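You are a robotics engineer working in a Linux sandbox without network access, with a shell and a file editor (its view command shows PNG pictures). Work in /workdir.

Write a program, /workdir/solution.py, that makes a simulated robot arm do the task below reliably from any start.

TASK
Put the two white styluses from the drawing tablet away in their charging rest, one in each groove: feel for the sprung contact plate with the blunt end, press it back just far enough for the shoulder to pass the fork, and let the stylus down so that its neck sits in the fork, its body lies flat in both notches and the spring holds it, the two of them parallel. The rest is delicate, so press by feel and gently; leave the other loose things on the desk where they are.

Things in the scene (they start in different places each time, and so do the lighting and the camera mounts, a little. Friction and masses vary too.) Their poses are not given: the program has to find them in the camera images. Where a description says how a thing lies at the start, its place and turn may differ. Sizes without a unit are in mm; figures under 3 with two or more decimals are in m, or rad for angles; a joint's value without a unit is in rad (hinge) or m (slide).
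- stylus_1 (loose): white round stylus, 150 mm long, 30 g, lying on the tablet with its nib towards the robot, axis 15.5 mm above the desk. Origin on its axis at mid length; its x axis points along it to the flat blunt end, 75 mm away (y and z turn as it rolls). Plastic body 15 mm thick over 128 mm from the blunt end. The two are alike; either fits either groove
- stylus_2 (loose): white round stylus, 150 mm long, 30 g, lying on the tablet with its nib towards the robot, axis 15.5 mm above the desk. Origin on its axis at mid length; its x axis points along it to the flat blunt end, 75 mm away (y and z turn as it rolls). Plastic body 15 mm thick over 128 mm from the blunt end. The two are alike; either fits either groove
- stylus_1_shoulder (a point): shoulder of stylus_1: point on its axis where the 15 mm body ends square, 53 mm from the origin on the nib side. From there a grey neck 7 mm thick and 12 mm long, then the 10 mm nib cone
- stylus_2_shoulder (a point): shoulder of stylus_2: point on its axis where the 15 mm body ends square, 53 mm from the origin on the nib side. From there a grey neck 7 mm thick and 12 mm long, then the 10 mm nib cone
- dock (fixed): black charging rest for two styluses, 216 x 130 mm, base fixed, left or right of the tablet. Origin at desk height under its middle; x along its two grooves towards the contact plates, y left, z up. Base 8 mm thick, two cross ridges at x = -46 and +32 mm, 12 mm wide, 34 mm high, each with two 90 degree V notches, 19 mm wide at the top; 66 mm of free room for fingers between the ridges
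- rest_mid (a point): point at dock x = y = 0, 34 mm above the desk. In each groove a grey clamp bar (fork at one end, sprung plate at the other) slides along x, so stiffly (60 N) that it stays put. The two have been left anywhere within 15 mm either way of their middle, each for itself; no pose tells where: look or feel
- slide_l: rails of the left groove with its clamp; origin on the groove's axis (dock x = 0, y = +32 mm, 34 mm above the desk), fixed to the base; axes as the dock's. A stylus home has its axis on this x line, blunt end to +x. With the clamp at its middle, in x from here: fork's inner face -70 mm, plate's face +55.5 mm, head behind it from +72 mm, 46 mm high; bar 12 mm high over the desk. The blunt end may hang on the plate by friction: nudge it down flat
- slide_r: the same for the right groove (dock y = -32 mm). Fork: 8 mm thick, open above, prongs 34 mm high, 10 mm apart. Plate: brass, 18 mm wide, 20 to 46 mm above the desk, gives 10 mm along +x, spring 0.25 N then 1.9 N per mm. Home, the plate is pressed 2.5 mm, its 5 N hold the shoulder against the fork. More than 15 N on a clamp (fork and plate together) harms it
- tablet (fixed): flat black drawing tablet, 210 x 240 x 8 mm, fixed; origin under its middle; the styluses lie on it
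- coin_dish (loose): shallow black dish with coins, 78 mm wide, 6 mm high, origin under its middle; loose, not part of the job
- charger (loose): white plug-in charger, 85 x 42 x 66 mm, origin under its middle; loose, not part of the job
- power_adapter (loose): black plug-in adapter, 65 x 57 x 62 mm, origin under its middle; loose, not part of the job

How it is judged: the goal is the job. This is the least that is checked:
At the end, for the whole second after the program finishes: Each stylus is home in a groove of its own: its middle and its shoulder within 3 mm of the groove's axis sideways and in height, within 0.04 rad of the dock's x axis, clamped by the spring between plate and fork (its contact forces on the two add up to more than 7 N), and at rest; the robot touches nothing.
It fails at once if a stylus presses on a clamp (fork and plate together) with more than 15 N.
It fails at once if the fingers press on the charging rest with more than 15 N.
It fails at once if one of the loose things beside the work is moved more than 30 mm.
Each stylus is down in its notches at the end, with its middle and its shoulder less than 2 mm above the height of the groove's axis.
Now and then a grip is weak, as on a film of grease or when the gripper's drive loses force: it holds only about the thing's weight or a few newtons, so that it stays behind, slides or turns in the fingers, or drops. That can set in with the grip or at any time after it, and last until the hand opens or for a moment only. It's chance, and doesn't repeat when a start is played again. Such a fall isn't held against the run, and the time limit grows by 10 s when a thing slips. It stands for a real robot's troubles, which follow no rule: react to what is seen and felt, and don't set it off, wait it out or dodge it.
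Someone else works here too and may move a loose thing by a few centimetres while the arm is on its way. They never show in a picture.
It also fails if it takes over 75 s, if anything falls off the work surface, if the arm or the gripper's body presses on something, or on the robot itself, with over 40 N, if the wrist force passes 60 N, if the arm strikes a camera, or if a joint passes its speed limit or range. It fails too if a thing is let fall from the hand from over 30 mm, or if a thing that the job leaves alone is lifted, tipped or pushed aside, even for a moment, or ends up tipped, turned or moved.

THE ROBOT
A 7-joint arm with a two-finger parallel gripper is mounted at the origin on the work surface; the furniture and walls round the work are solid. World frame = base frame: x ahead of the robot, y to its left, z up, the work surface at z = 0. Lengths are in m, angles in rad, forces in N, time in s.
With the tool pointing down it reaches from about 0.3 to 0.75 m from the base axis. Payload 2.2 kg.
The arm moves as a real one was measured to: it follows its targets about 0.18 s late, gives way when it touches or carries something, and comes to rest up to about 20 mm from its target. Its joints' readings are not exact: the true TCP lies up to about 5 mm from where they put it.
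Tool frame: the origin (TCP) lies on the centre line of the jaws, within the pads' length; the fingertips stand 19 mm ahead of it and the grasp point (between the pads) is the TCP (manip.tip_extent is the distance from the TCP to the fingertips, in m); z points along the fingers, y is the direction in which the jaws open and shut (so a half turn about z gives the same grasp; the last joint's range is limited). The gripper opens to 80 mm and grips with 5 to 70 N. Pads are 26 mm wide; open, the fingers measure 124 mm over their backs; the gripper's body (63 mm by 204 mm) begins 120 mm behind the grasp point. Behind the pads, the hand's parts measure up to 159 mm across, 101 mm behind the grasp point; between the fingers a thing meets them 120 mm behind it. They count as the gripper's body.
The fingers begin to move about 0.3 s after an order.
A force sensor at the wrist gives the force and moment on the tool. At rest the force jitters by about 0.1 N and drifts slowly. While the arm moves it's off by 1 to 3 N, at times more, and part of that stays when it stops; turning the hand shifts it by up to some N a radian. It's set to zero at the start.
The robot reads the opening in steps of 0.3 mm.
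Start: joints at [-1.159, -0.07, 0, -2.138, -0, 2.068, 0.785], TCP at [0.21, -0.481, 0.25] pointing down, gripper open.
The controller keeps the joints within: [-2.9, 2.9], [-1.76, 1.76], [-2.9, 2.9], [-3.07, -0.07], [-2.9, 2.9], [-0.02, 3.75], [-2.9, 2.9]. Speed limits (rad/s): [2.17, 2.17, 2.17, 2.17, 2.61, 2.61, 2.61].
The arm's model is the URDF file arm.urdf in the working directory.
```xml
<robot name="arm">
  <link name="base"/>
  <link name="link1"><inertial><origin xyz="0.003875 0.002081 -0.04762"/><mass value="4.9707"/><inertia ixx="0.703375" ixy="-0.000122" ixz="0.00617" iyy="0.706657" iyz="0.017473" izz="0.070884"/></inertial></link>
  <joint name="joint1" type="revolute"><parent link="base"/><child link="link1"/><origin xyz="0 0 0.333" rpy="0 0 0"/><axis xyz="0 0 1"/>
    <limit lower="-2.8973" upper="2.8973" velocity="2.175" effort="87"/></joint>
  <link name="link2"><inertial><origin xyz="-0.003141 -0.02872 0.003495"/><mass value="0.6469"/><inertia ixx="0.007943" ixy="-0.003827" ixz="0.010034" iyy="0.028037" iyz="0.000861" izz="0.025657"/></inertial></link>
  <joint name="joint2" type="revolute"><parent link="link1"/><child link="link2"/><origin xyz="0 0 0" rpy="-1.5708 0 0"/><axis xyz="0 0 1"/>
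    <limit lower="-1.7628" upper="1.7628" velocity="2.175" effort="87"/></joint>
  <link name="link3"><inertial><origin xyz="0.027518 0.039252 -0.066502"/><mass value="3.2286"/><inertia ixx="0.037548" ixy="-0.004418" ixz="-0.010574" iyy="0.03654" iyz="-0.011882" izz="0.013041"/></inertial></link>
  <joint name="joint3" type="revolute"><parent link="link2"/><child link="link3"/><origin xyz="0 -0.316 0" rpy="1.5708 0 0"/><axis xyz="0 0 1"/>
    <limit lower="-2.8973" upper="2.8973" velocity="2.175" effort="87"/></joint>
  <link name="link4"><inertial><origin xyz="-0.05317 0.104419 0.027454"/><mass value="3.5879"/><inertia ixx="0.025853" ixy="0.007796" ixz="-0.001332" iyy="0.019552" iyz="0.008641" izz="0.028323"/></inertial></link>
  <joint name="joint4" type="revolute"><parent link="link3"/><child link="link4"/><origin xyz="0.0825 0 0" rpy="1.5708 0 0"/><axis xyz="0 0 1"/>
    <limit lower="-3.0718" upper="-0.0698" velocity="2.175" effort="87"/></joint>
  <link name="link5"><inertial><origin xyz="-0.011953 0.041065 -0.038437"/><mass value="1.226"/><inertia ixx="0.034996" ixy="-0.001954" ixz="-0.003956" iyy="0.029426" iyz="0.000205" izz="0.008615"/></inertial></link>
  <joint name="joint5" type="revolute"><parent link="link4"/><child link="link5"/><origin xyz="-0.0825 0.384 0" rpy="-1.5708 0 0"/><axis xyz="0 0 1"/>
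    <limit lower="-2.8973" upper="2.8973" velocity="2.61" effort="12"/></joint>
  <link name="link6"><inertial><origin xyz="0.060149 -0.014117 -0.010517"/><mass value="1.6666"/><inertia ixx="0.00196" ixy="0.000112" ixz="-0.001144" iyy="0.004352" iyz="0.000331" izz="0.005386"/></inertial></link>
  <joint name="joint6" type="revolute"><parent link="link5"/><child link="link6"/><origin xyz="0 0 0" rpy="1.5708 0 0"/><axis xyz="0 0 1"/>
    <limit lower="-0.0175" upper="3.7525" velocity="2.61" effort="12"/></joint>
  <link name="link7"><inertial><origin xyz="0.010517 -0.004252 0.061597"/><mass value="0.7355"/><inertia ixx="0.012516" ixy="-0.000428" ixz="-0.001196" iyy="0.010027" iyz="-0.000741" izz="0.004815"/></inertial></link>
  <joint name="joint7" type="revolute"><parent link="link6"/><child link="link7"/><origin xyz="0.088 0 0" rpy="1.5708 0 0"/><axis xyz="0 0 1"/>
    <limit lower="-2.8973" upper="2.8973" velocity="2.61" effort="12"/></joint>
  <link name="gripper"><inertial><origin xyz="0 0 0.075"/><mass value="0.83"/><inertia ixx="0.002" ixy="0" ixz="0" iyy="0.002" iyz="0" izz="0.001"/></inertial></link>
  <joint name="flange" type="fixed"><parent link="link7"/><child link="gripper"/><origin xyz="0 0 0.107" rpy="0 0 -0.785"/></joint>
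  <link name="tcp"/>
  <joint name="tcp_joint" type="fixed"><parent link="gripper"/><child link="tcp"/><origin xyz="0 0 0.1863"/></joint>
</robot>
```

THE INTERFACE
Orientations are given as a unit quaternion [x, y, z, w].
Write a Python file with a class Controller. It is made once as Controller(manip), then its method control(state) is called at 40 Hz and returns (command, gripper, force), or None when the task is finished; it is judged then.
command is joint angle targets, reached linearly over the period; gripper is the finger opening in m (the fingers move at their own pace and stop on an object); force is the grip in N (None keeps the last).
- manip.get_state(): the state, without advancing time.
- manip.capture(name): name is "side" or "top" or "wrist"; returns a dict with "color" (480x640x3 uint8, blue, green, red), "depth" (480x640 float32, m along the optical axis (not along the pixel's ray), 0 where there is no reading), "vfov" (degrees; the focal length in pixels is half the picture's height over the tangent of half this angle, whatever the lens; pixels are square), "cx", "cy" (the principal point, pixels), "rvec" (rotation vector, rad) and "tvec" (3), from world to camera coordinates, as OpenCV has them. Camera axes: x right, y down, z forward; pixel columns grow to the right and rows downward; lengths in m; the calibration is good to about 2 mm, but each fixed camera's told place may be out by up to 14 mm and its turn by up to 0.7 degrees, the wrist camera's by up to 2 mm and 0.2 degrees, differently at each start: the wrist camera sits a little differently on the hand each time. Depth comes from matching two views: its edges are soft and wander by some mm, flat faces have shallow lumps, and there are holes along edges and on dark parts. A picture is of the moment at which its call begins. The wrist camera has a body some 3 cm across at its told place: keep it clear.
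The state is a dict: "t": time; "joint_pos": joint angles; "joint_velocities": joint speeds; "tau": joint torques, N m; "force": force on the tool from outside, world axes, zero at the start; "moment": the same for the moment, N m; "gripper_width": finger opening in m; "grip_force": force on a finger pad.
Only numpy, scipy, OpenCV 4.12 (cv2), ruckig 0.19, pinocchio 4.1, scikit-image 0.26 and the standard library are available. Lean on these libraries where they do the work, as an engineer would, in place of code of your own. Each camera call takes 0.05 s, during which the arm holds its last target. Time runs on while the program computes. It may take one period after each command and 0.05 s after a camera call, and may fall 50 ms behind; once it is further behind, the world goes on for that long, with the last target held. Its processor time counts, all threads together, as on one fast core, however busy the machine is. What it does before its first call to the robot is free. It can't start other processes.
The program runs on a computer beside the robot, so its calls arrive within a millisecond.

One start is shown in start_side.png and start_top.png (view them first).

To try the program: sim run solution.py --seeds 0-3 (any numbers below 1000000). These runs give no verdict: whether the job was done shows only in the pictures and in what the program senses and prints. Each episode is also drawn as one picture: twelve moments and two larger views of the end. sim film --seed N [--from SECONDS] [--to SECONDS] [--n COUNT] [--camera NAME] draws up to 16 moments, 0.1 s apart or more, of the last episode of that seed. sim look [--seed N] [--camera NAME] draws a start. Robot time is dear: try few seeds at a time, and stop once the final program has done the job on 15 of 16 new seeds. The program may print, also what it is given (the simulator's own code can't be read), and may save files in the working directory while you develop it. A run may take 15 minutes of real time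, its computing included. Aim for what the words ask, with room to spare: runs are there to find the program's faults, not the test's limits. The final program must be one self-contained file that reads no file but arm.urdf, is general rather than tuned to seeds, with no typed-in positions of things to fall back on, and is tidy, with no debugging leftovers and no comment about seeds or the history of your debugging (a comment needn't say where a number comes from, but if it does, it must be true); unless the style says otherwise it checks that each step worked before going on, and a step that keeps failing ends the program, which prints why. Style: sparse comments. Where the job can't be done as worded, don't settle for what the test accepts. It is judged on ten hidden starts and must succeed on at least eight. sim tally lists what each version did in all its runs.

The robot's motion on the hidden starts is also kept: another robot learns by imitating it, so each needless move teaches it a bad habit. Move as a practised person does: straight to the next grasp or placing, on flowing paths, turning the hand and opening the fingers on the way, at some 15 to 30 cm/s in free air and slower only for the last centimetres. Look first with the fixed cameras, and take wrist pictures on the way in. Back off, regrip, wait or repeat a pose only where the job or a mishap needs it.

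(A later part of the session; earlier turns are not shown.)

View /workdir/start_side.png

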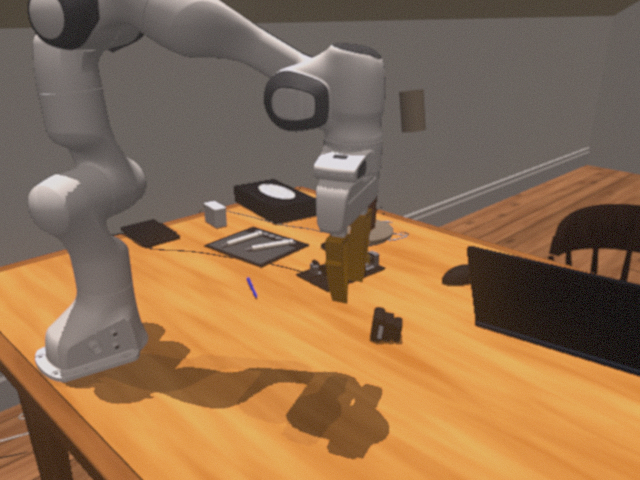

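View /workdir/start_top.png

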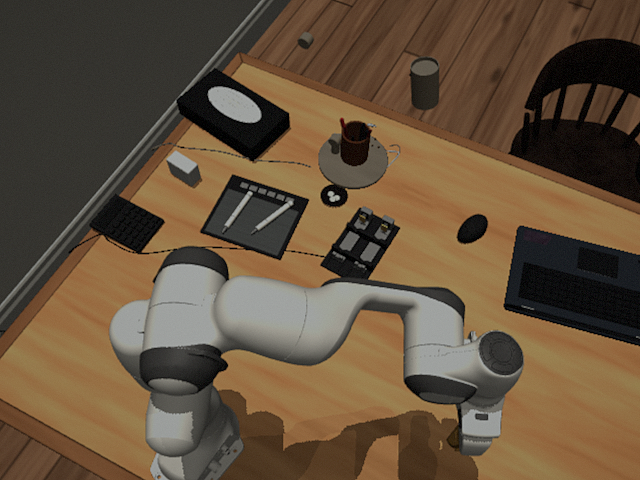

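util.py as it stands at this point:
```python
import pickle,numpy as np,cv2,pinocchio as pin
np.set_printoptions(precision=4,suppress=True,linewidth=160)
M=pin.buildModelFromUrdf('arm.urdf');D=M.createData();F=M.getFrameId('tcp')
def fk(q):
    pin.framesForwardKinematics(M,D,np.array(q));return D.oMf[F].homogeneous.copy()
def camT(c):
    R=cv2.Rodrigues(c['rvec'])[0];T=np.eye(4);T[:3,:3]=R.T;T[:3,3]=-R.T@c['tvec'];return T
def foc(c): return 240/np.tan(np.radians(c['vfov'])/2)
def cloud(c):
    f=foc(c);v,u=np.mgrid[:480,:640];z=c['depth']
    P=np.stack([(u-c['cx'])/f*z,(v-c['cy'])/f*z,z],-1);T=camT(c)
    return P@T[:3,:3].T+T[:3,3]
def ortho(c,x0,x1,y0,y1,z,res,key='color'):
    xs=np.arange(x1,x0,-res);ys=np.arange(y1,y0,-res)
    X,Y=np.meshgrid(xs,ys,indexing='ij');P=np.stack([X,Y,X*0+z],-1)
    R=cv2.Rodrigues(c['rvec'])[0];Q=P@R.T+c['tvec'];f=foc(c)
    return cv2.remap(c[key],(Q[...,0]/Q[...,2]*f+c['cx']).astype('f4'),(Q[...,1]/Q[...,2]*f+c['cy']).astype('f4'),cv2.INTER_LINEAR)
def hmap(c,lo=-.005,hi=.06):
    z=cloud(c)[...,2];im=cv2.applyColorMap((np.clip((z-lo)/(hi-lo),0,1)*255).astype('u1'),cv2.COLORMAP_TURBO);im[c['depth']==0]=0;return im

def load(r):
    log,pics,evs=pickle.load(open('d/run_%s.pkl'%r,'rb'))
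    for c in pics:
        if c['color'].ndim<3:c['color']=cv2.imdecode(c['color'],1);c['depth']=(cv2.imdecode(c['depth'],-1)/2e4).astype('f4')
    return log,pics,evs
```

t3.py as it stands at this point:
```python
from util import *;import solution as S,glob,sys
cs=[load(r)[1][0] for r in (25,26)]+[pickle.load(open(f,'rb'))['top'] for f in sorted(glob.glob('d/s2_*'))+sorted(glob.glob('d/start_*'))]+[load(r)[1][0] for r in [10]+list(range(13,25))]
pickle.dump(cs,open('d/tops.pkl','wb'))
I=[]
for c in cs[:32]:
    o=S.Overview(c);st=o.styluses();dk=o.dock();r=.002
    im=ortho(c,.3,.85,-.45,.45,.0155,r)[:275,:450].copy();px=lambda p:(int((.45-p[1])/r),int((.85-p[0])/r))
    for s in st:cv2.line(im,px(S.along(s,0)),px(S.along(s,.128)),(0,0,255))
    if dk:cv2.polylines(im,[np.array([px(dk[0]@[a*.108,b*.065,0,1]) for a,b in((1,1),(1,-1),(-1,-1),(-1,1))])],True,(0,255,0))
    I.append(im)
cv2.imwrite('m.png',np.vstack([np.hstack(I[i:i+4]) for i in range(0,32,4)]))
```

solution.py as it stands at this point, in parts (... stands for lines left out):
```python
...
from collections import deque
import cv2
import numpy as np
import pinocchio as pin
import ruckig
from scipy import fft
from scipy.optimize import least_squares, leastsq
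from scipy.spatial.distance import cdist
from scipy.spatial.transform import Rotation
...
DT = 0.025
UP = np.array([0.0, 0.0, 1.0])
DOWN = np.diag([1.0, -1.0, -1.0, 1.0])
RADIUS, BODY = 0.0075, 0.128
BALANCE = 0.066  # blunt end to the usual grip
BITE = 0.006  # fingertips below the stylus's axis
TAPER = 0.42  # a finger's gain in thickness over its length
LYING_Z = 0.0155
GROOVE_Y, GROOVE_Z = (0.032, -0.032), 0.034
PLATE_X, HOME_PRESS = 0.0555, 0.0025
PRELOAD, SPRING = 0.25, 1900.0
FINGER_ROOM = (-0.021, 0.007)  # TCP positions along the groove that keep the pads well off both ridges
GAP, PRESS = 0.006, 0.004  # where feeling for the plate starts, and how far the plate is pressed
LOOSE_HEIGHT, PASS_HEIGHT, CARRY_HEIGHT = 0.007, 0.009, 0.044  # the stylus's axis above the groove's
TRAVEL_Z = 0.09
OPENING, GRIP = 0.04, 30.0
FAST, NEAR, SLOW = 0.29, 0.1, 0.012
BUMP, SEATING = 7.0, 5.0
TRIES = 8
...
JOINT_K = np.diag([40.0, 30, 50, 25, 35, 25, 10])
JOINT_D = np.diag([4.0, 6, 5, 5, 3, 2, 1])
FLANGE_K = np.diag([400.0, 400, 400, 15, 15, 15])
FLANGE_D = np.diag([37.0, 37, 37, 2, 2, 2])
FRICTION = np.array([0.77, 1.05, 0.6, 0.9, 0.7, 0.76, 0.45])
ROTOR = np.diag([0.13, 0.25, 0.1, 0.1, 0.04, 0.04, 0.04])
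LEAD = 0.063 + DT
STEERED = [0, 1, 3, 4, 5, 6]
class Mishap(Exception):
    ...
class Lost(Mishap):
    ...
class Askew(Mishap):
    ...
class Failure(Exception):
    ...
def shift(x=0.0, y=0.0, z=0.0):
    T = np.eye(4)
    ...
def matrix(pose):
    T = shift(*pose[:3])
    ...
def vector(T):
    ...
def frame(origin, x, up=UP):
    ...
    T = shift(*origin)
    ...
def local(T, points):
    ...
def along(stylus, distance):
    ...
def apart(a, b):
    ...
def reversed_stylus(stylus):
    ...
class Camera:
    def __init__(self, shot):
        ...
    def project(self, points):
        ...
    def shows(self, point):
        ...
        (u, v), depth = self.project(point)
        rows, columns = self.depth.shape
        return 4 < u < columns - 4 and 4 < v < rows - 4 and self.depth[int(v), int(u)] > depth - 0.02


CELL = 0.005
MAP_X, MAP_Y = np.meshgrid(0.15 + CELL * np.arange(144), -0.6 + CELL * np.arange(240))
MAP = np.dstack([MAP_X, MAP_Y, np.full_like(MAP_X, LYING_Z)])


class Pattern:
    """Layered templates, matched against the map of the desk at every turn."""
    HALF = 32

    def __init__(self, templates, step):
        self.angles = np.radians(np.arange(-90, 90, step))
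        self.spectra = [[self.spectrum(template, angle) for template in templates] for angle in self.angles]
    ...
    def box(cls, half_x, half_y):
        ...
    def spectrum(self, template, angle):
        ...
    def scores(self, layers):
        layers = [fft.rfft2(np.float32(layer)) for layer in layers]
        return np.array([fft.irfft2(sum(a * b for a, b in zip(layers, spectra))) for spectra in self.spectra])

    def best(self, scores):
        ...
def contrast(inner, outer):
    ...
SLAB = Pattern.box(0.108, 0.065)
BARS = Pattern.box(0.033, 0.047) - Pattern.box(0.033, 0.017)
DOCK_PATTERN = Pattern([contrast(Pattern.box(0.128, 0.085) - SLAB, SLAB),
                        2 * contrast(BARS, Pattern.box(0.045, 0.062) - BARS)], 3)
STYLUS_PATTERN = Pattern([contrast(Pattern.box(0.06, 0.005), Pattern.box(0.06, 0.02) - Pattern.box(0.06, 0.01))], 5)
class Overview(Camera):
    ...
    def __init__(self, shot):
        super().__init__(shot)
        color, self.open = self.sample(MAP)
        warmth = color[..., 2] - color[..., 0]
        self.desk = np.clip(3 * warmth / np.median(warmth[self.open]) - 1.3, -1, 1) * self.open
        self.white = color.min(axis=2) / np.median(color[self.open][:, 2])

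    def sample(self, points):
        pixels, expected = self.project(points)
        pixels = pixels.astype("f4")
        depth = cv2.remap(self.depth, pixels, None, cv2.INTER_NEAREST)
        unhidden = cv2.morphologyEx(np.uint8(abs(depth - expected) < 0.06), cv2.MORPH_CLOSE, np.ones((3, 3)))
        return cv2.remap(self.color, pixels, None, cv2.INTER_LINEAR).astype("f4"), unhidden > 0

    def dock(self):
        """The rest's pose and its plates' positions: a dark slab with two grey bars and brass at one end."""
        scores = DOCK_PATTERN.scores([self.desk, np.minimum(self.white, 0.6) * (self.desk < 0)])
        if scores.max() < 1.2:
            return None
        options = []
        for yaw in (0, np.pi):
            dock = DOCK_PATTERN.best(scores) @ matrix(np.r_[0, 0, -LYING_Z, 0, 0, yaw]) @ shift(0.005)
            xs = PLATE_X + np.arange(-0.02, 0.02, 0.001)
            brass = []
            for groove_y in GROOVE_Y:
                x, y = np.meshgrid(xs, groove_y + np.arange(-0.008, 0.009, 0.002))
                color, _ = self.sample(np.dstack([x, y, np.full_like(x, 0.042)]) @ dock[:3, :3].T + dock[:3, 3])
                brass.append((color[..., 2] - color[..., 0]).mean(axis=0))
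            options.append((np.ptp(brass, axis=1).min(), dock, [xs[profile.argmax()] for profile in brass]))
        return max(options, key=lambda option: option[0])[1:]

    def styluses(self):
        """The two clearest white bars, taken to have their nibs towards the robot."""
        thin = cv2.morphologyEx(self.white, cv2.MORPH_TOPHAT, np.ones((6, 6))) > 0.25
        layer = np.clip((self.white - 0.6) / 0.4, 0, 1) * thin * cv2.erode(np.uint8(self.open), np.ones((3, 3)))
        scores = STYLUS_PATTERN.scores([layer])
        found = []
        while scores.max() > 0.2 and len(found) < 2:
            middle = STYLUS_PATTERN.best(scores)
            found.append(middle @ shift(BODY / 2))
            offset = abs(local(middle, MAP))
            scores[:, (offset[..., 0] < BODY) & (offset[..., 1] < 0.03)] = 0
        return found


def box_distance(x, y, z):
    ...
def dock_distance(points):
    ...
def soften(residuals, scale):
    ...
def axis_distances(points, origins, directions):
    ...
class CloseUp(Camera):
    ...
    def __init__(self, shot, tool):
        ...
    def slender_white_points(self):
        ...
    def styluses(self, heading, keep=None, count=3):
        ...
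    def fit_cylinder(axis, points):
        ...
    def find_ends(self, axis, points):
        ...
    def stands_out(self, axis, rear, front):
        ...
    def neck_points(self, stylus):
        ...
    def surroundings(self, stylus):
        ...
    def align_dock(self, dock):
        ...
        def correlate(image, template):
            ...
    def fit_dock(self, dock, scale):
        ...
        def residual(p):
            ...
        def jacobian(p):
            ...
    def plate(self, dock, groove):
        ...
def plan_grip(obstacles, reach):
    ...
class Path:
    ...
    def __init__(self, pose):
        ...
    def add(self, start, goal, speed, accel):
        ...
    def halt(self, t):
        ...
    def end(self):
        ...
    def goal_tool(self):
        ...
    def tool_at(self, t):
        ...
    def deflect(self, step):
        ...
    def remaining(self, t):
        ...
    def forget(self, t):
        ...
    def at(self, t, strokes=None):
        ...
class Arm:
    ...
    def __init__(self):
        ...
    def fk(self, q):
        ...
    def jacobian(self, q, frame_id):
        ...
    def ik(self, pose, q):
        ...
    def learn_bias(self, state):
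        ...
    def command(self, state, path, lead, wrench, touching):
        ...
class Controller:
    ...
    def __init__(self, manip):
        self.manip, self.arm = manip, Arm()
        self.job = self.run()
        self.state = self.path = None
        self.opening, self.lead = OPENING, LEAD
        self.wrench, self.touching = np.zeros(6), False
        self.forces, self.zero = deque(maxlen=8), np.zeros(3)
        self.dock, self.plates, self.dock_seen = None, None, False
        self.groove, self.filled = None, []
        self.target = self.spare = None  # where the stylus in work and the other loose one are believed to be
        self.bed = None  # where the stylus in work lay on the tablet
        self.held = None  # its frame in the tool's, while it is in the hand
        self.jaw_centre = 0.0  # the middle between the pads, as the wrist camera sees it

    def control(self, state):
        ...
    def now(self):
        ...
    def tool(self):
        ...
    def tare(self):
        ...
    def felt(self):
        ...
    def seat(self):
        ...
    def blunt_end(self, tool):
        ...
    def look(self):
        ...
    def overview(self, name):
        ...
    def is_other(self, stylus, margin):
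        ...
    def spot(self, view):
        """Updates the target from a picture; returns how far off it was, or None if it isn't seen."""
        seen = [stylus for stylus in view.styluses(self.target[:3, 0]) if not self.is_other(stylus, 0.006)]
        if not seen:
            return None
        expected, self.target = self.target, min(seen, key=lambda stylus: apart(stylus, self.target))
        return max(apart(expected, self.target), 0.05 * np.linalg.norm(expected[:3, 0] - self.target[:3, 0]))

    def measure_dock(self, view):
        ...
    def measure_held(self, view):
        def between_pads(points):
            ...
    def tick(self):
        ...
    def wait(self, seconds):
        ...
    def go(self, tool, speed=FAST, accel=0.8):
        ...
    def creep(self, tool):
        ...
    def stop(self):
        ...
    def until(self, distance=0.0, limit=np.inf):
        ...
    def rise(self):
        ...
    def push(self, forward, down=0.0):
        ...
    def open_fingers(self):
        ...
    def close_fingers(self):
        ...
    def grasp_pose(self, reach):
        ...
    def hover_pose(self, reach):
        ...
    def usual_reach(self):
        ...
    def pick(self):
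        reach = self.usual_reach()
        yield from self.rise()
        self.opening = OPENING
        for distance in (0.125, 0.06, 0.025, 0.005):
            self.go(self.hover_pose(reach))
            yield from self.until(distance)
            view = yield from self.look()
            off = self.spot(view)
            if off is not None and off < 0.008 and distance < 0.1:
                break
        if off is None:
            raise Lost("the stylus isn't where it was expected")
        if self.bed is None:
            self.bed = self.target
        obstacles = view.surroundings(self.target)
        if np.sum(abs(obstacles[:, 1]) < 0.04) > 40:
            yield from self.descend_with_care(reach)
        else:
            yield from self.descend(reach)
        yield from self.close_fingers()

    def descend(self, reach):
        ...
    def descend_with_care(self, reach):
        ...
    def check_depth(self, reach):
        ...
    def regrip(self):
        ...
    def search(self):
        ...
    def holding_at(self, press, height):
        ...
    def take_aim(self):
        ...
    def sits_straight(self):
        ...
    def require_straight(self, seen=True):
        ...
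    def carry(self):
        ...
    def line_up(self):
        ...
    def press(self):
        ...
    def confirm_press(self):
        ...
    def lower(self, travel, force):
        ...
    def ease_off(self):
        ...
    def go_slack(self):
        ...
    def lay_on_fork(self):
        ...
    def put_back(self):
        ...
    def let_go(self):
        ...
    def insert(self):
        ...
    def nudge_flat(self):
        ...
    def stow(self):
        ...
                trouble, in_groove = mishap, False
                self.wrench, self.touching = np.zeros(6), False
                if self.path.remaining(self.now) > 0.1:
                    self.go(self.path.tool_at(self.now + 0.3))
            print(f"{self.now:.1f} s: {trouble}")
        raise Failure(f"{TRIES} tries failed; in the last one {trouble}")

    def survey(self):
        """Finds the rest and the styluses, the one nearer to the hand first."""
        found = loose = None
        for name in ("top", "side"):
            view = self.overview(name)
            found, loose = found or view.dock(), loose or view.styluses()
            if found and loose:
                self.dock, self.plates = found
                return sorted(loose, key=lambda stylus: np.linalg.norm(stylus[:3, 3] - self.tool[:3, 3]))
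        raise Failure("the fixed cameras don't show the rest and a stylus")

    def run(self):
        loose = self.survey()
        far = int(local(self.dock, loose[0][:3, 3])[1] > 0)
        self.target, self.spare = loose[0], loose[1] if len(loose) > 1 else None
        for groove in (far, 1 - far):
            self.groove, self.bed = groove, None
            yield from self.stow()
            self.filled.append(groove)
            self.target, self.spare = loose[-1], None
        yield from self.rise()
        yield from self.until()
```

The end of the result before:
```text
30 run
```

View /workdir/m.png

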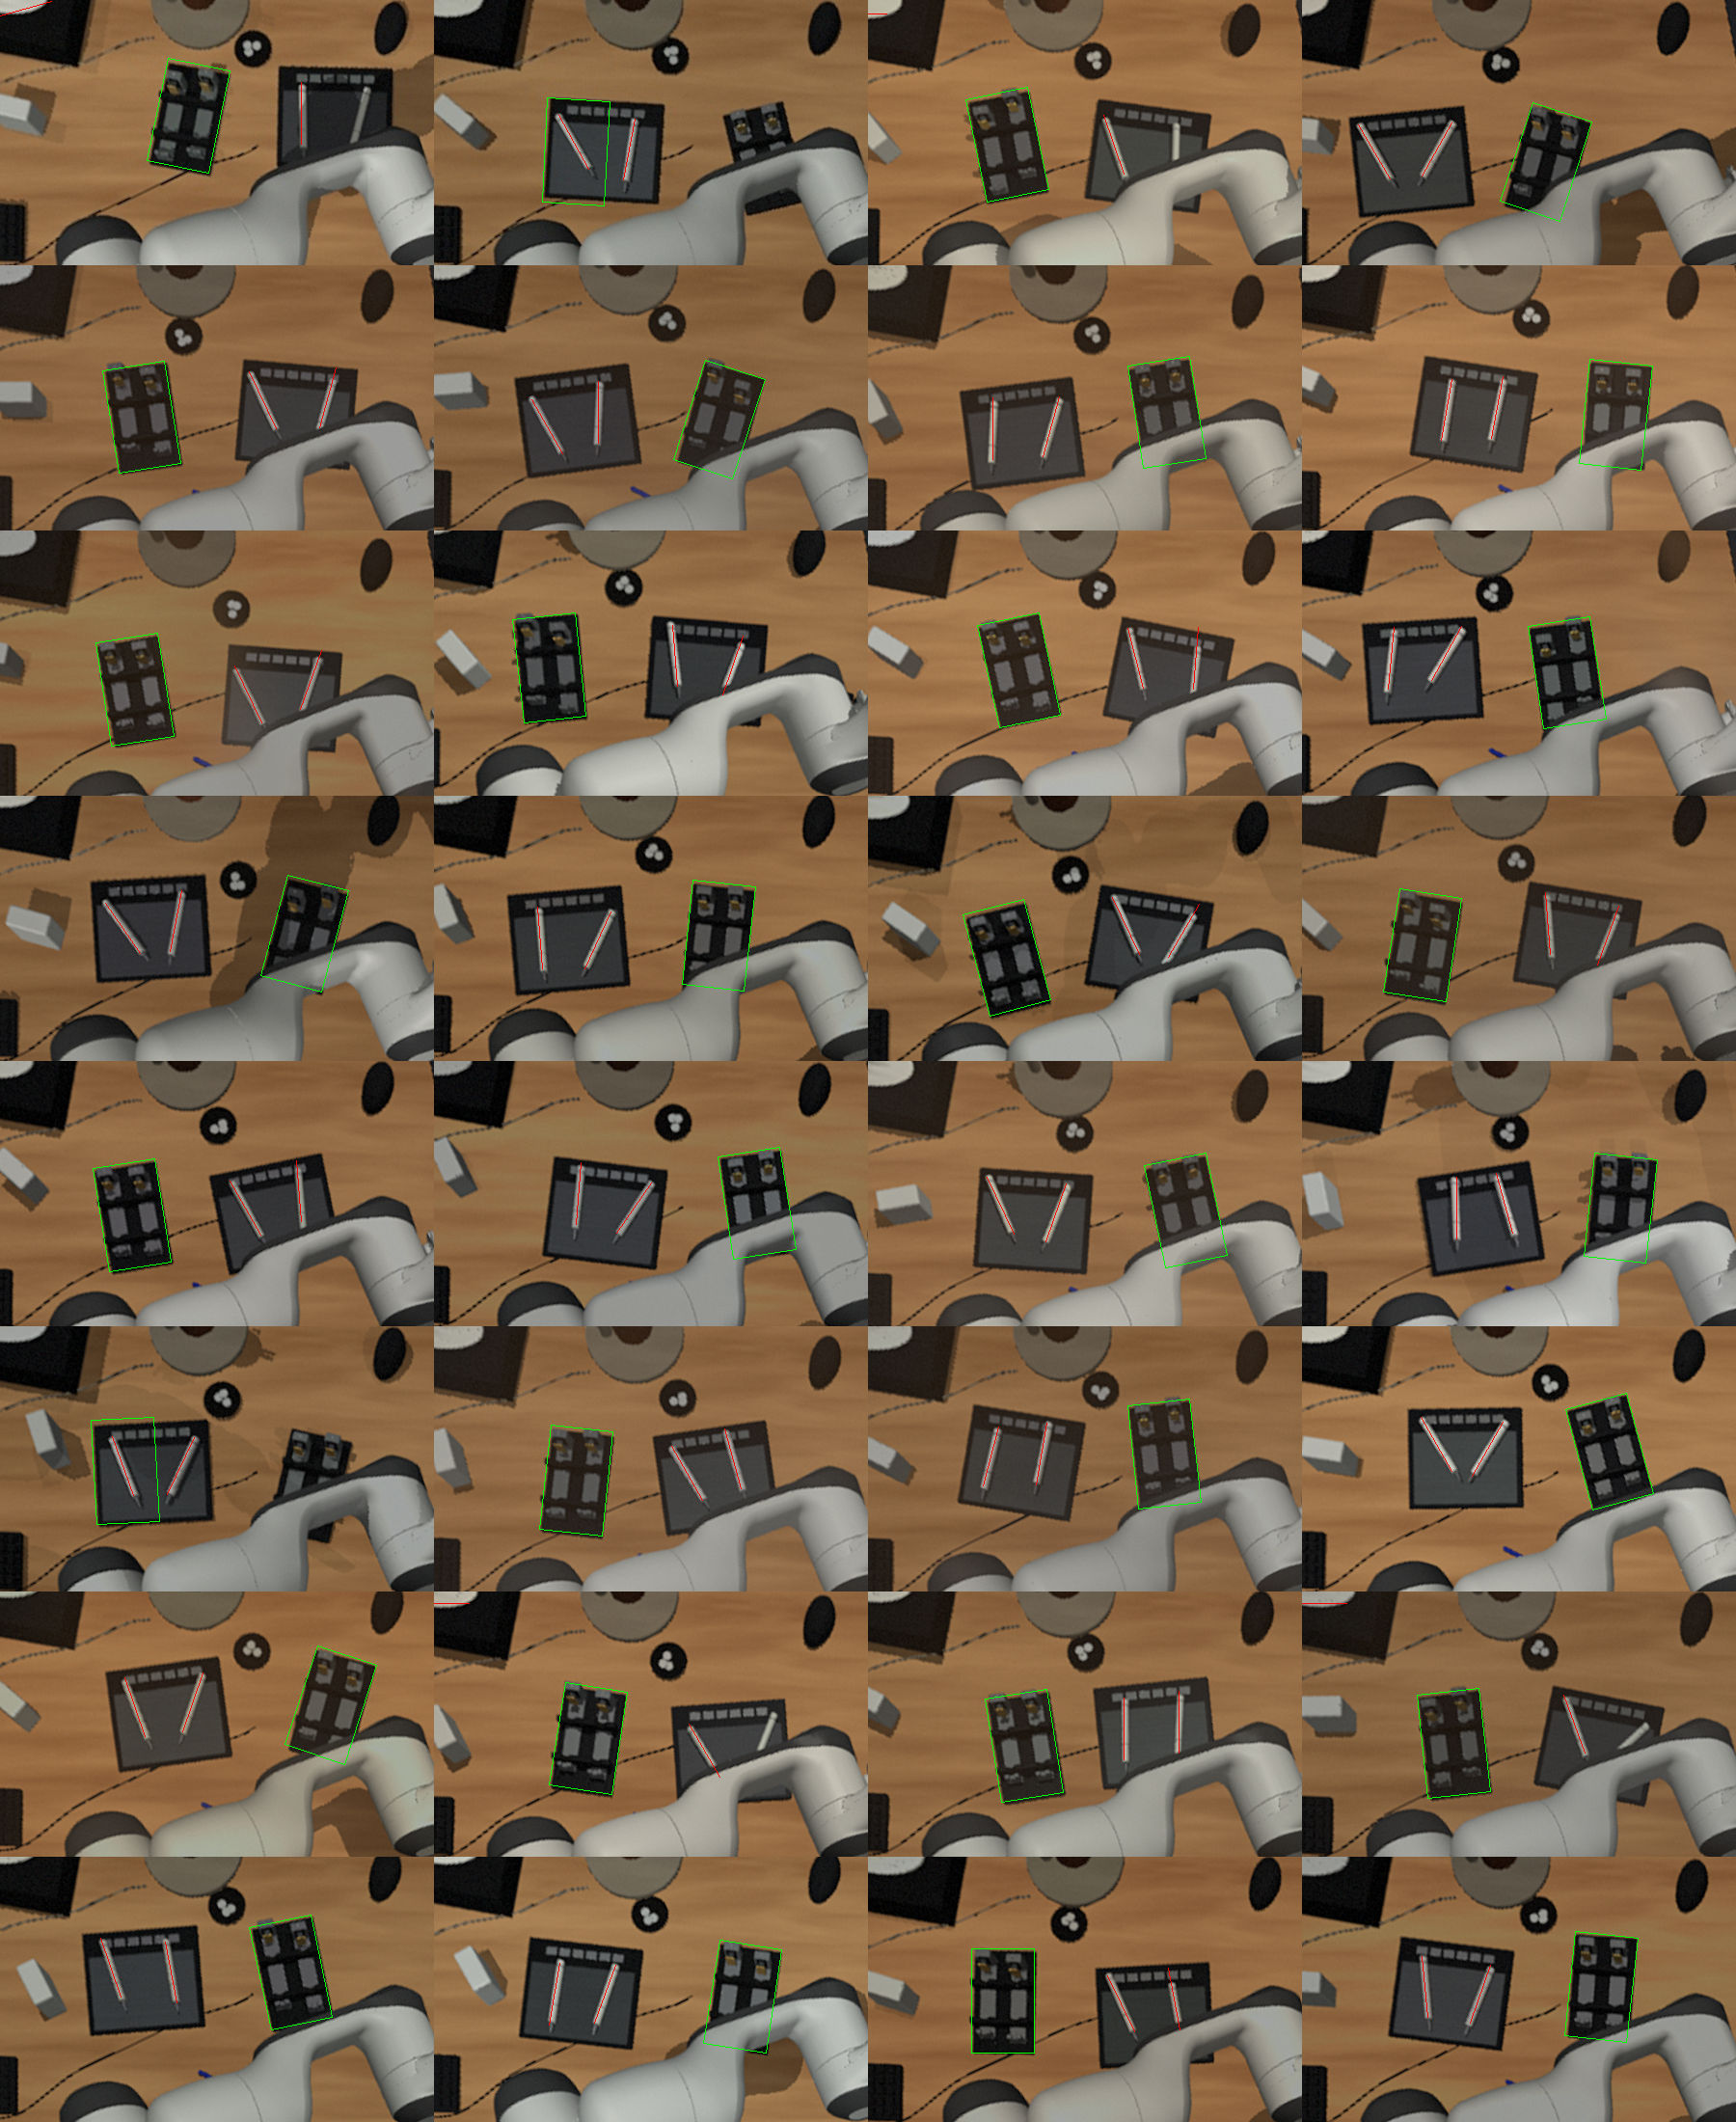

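```bash
cd /workdir; python - <<'E'
s=open('solution.py').read()
def rep(a,b,n=1):
    global s
    assert s.count(a)==n,a
    s=s.replace(a,b)
rep('''LYING_Z)])

''','''LYING_Z)])
IN_REACH = abs(np.hypot(MAP_X, MAP_Y) - 0.52) < 0.22

''')
rep('''        return np.array([fft.irfft2(sum(a * b for a, b in zip(layers, spectra))) for spectra in self.spectra])''',
'''        scores = [fft.irfft2(sum(a * b for a, b in zip(layers, spectra))) for spectra in self.spectra]
        return np.array(scores) * IN_REACH''')
rep('''        warmth = color[..., 2] - color[..., 0]
''','''        warmth = (color[..., 2] - color[..., 0]) / (color[..., 2] + 40)
''')
rep("3 * warmth / np.median(warmth[self.open]) - 1.3","4 * warmth / np.median(warmth[self.open]) - 2.3")
rep('''    def dock(self):
        """The rest's pose and its plates' positions: a dark slab with two grey bars and brass at one end."""
''','''    def dock(self, styluses):
        """Score, pose and plate positions of the rest: a dark slab with two grey bars and brass at one end."""
''')
rep('''        if scores.max() < 1.2:
            return None
''','''        for stylus in styluses:  # the tablet under them is a dark slab too
            scores[:, np.linalg.norm(MAP - along(stylus, BODY / 2), axis=2) < 0.13] = 0
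''')
rep("        return max(options, key=lambda option: option[0])[1:]","        return scores.max(), *max(options, key=lambda option: option[0])[1:]")
rep('''    def styluses(self):
        """The two clearest white bars, taken''','''    def styluses(self, within=np.inf):
        """The two clearest white bars within a distance of each other, taken''')
rep('''            scores[:, (offset[..., 0] < BODY) & (offset[..., 1] < 0.03)] = 0
''','''            same = (offset[..., 0] < BODY) & (offset[..., 1] < 0.03)
            scores[:, same | (np.linalg.norm(offset, axis=2) > within)] = 0
''')
rep('(self.white - 0.6) / 0.4','(self.white - 0.45) / 0.55')
a=s.index('    def survey');b=s.index('        for groove in (far, 1 - far)')
s=s[:a]+'''    def survey(self):
        """Finds the styluses, the one nearer to the hand first, and the rest."""
        view = self.overview("top")
        loose = view.styluses(within=0.22)
        self.dock_score, self.dock, self.plates = view.dock(loose)
        if not loose or self.dock_score < 0.6:
            raise Failure("the top camera doesn't show the rest and a stylus")
        return sorted(loose, key=lambda stylus: np.linalg.norm(stylus[:3, 3] - self.tool[:3, 3]))

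    def resurvey(self):
        """Looks for the rest once more if the arm hid much of it at the start."""
        if self.dock_score < 2 and not self.dock_seen and not self.filled:
            found = self.overview("top").dock([self.target, self.spare])
            if found[0] > self.dock_score:
                self.dock_score, self.dock, self.plates = found

    def run(self):
        loose = self.survey()
        self.target, self.spare = loose[0], loose[-1]
        far = int(local(self.dock, self.target[:3, 3])[1] > 0)
'''+s[b:]
rep('self.target, self.spare = loose[-1], None','self.target, self.spare = self.spare, None')
rep('''        self.dock, self.plates, self.dock_seen = None, None, False
''','''        self.dock, self.plates = None, None
        self.dock_score, self.dock_seen = 0.0, False  # how well the top camera matched it; whether the wrist camera did
''')
rep('''        seen = [stylus for stylus in view.styluses(self.target[:3, 0]) if not self.is_other(stylus, 0.006)]
        if not seen:
            return None
        expected, self.target = self.target, min(seen, key=lambda stylus: apart(stylus, self.target))
''','''        seen = sorted(view.styluses(self.target[:3, 0]), key=lambda stylus: apart(stylus, self.target))
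        candidates = [stylus for stylus in seen if not self.is_other(stylus, 0.006)]
        if not candidates:
            return None
        expected, self.target = self.target, candidates[0]
        if self.bed is None and self.spare is not None:
            self.spare = next((stylus for stylus in seen if 0.03 < apart(stylus, self.target) < 0.22), self.spare)
''')
rep('''            yield from self.descend(reach)
''','''            yield from self.descend(reach)
        self.resurvey()
''')
open('solution.py','w').write(s)
E
cat > t3.py <<'E'
from util import *;import solution as S,glob,sys
cs=pickle.load(open('d/tops.pkl','rb'))
I=[]
for c in cs:
    o=S.Overview(c)
    rec=[];ob=S.STYLUS_PATTERN.best
    S.STYLUS_PATTERN.best=lambda s:(rec.append(s.max()),ob(s))[1];st=o.styluses(.22);S.STYLUS_PATTERN.best=ob
    sc,dk,pl=o.dock(st);r=.003
    print('%.2f/%.2f'%(sc,o.dock(st+[dk@S.shift(.064)])[0]),np.round(rec,2),'d=%.2f'%min(np.linalg.norm(S.along(s,.064)-dk[:3,3]) for s in st),end=' | ')
    im=ortho(c,.3,.85,-.45,.45,.0155,r)[:180,:300].copy();px=lambda p:(int((.45-p[1])/r),int((.85-p[0])/r))
    for s in st:cv2.line(im,px(S.along(s,0)),px(S.along(s,.128)),(0,0,255))
    cv2.polylines(im,[np.array([px(dk@[a*.108,b*.065,0,1]) for a,b in((1,1),(1,-1),(-1,-1),(-1,1))])],True,(0,255,0));cv2.circle(im,px(dk@[.108,0,0,1]),3,(0,255,0))
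    I.append(im)
cv2.imwrite('m.png',np.vstack([np.hstack(I[i:i+6]) for i in range(0,54,6)]))
print()
for f in sorted(glob.glob('d/s2_*'))[:12]:
    d=pickle.load(open(f,'rb'));print([[S.along(s,.064)[:2].round(2) for s in S.Overview(d[n]).styluses()] for n in('top','side')])
E
python t3.py; awk 'length>120{print FNR}' solution.py
```

View /workdir/m.png

```text
2.45/1.17 [0.6  0.41] d=0.23 | 1.15/1.13 [0.84 0.83] d=0.39 | 2.27/1.24 [0.75 0.39] d=0.22 | 1.75/1.30 [0.86 0.82] d=0.23 | 2.16/1.06 [0.84 0.62] d=0.25 | 1.79/1.14 [0.87 0.82] d=0.25 | 1.45/1.18 [0.81 0.75] d=0.24 | 1.48/1.21 [0.79 0.76] d=0.25 | 2.15/1.09 [0.66 0.58] d=0.24 | 2.42/1.29 [0.82 0.58] d=0.26 | 2.09/0.99 [0.76 0.52] d=0.24 | 2.01/1.29 [0.82 0.79] d=0.25 | 1.62/1.27 [0.87 0.81] d=0.27 | 1.82/1.17 [0.85 0.83] d=0.25 | 2.50/1.18 [0.78 0.66] d=0.26 | 2.08/1.21 [0.72 0.51] d=0.26 | 2.54/1.28 [0.73 0.65] d=0.24 | 1.61/1.23 [0.84 0.76] d=0.25 | 1.52/1.13 [0.82 0.77] d=0.27 | 1.77/1.17 [0.87 0.82] d=0.24 | 1.23/1.20 [0.81 0.76] d=0.27 | 2.19/1.10 [0.81 0.8 ] d=0.23 | 1.67/1.01 [0.81 0.8 ] d=0.25 | 2.23/1.20 [0.82 0.8 ] d=0.25 | 1.84/1.05 [0.74 0.69] d=0.29 | 2.39/1.21 [0.54 0.43] d=0.24 | 2.23/1.20 [0.75 0.72] d=0.21 | 2.23/1.13 [0.8  0.26] d=0.25 | 2.21/1.26 [0.79 0.77] d=0.25 | 1.56/1.21 [0.86 0.82] d=0.29 | 2.51/1.14 [0.74 0.49] d=0.25 | 2.26/1.17 [0.83 0.81] d=0.25 | 1.97/1.31 [0.78 0.72] d=0.26 | 2.13/1.06 [0.83 0.75] d=0.25 | 2.45/1.17 [0.81 0.75] d=0.24 | 2.43/1.11 [0.73 0.47] d=0.26 | 2.43/1.05 [0.79 0.75] d=0.27 | 2.02/1.22 [0.79 0.76] d=0.24 | 1.93/1.17 [0.9  0.85] d=0.27 | 2.50/1.00 [0.71 0.6 ] d=0.23 | 2.47/1.22 [0.59 0.4 ] d=0.24 | 2.21/1.17 [0.84 0.66] d=0.27 | 2.22/1.21 [0.84 0.62] d=0.25 | 1.94/1.30 [0.83 0.81] d=0.30 | 2.02/1.32 [0.85 0.82] d=0.24 | 2.42/1.23 [0.75 0.6 ] d=0.26 | 2.45/1.18 [0.83 0.83] d=0.30 | 1.71/0.99 [0.69 0.64] d=0.25 | 2.08/1.07 [0.78 0.68] d=0.28 | 2.58/1.34 [0.79 0.62] d=0.26 | 2.13/1.22 [0.83 0.67] d=0.21 | 2.39/1.07 [0.86 0.82] d=0.28 | 2.00/1.09 [0.86 0.73]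 d=0.26 | 1.99/1.05 [0.86 0.83] d=0.29 | 
[[array([ 0.55, -0.06]), array([ 0.54, -0.19])], [array([ 0.52, -0.07])]]
[[array([0.54, 0.17]), array([0.54, 0.3 ])], [array([0.57, 0.16]), array([0.58, 0.3 ])]]
[[array([ 0.57, -0.09]), array([ 0.57, -0.23])], [array([ 0.56, -0.26])]]
[[array([0.54, 0.11]), array([0.52, 0.22])], [array([0.52, 0.21]), array([0.54, 0.1 ])]]
[[array([0.52, 0.07]), array([0.51, 0.19])], [array([0.54, 0.09]), array([0.53, 0.22])]]
[[array([0.55, 0.15]), array([0.56, 0.05])], [array([0.52, 0.01]), array([0.52, 0.11])]]
[[array([ 0.51, -0.06]), array([ 0.54, -0.19])], [array([ 0.5, -0.1]), array([ 0.58, -0.25])]]
[[array([ 0.59, -0.05]), array([ 0.6 , -0.18])], [array([ 0.57, -0.04])]]
[[array([ 0.58, -0.1 ]), array([ 0.58, -0.23])], []]
[[array([0.6 , 0.15]), array([0.58, 0.26])], [array([0.57, 0.13]), array([0.56, 0.24])]]
[[array([0.59, 0.09]), array([0.57, 0.19])], [array([0.57, 0.21]), array([0.54, 0.37])]]
[[array([0.55, 0.11]), array([0.55, 0.23])], [array([0.57, 0.12]), array([0.56, 0.24])]]
```

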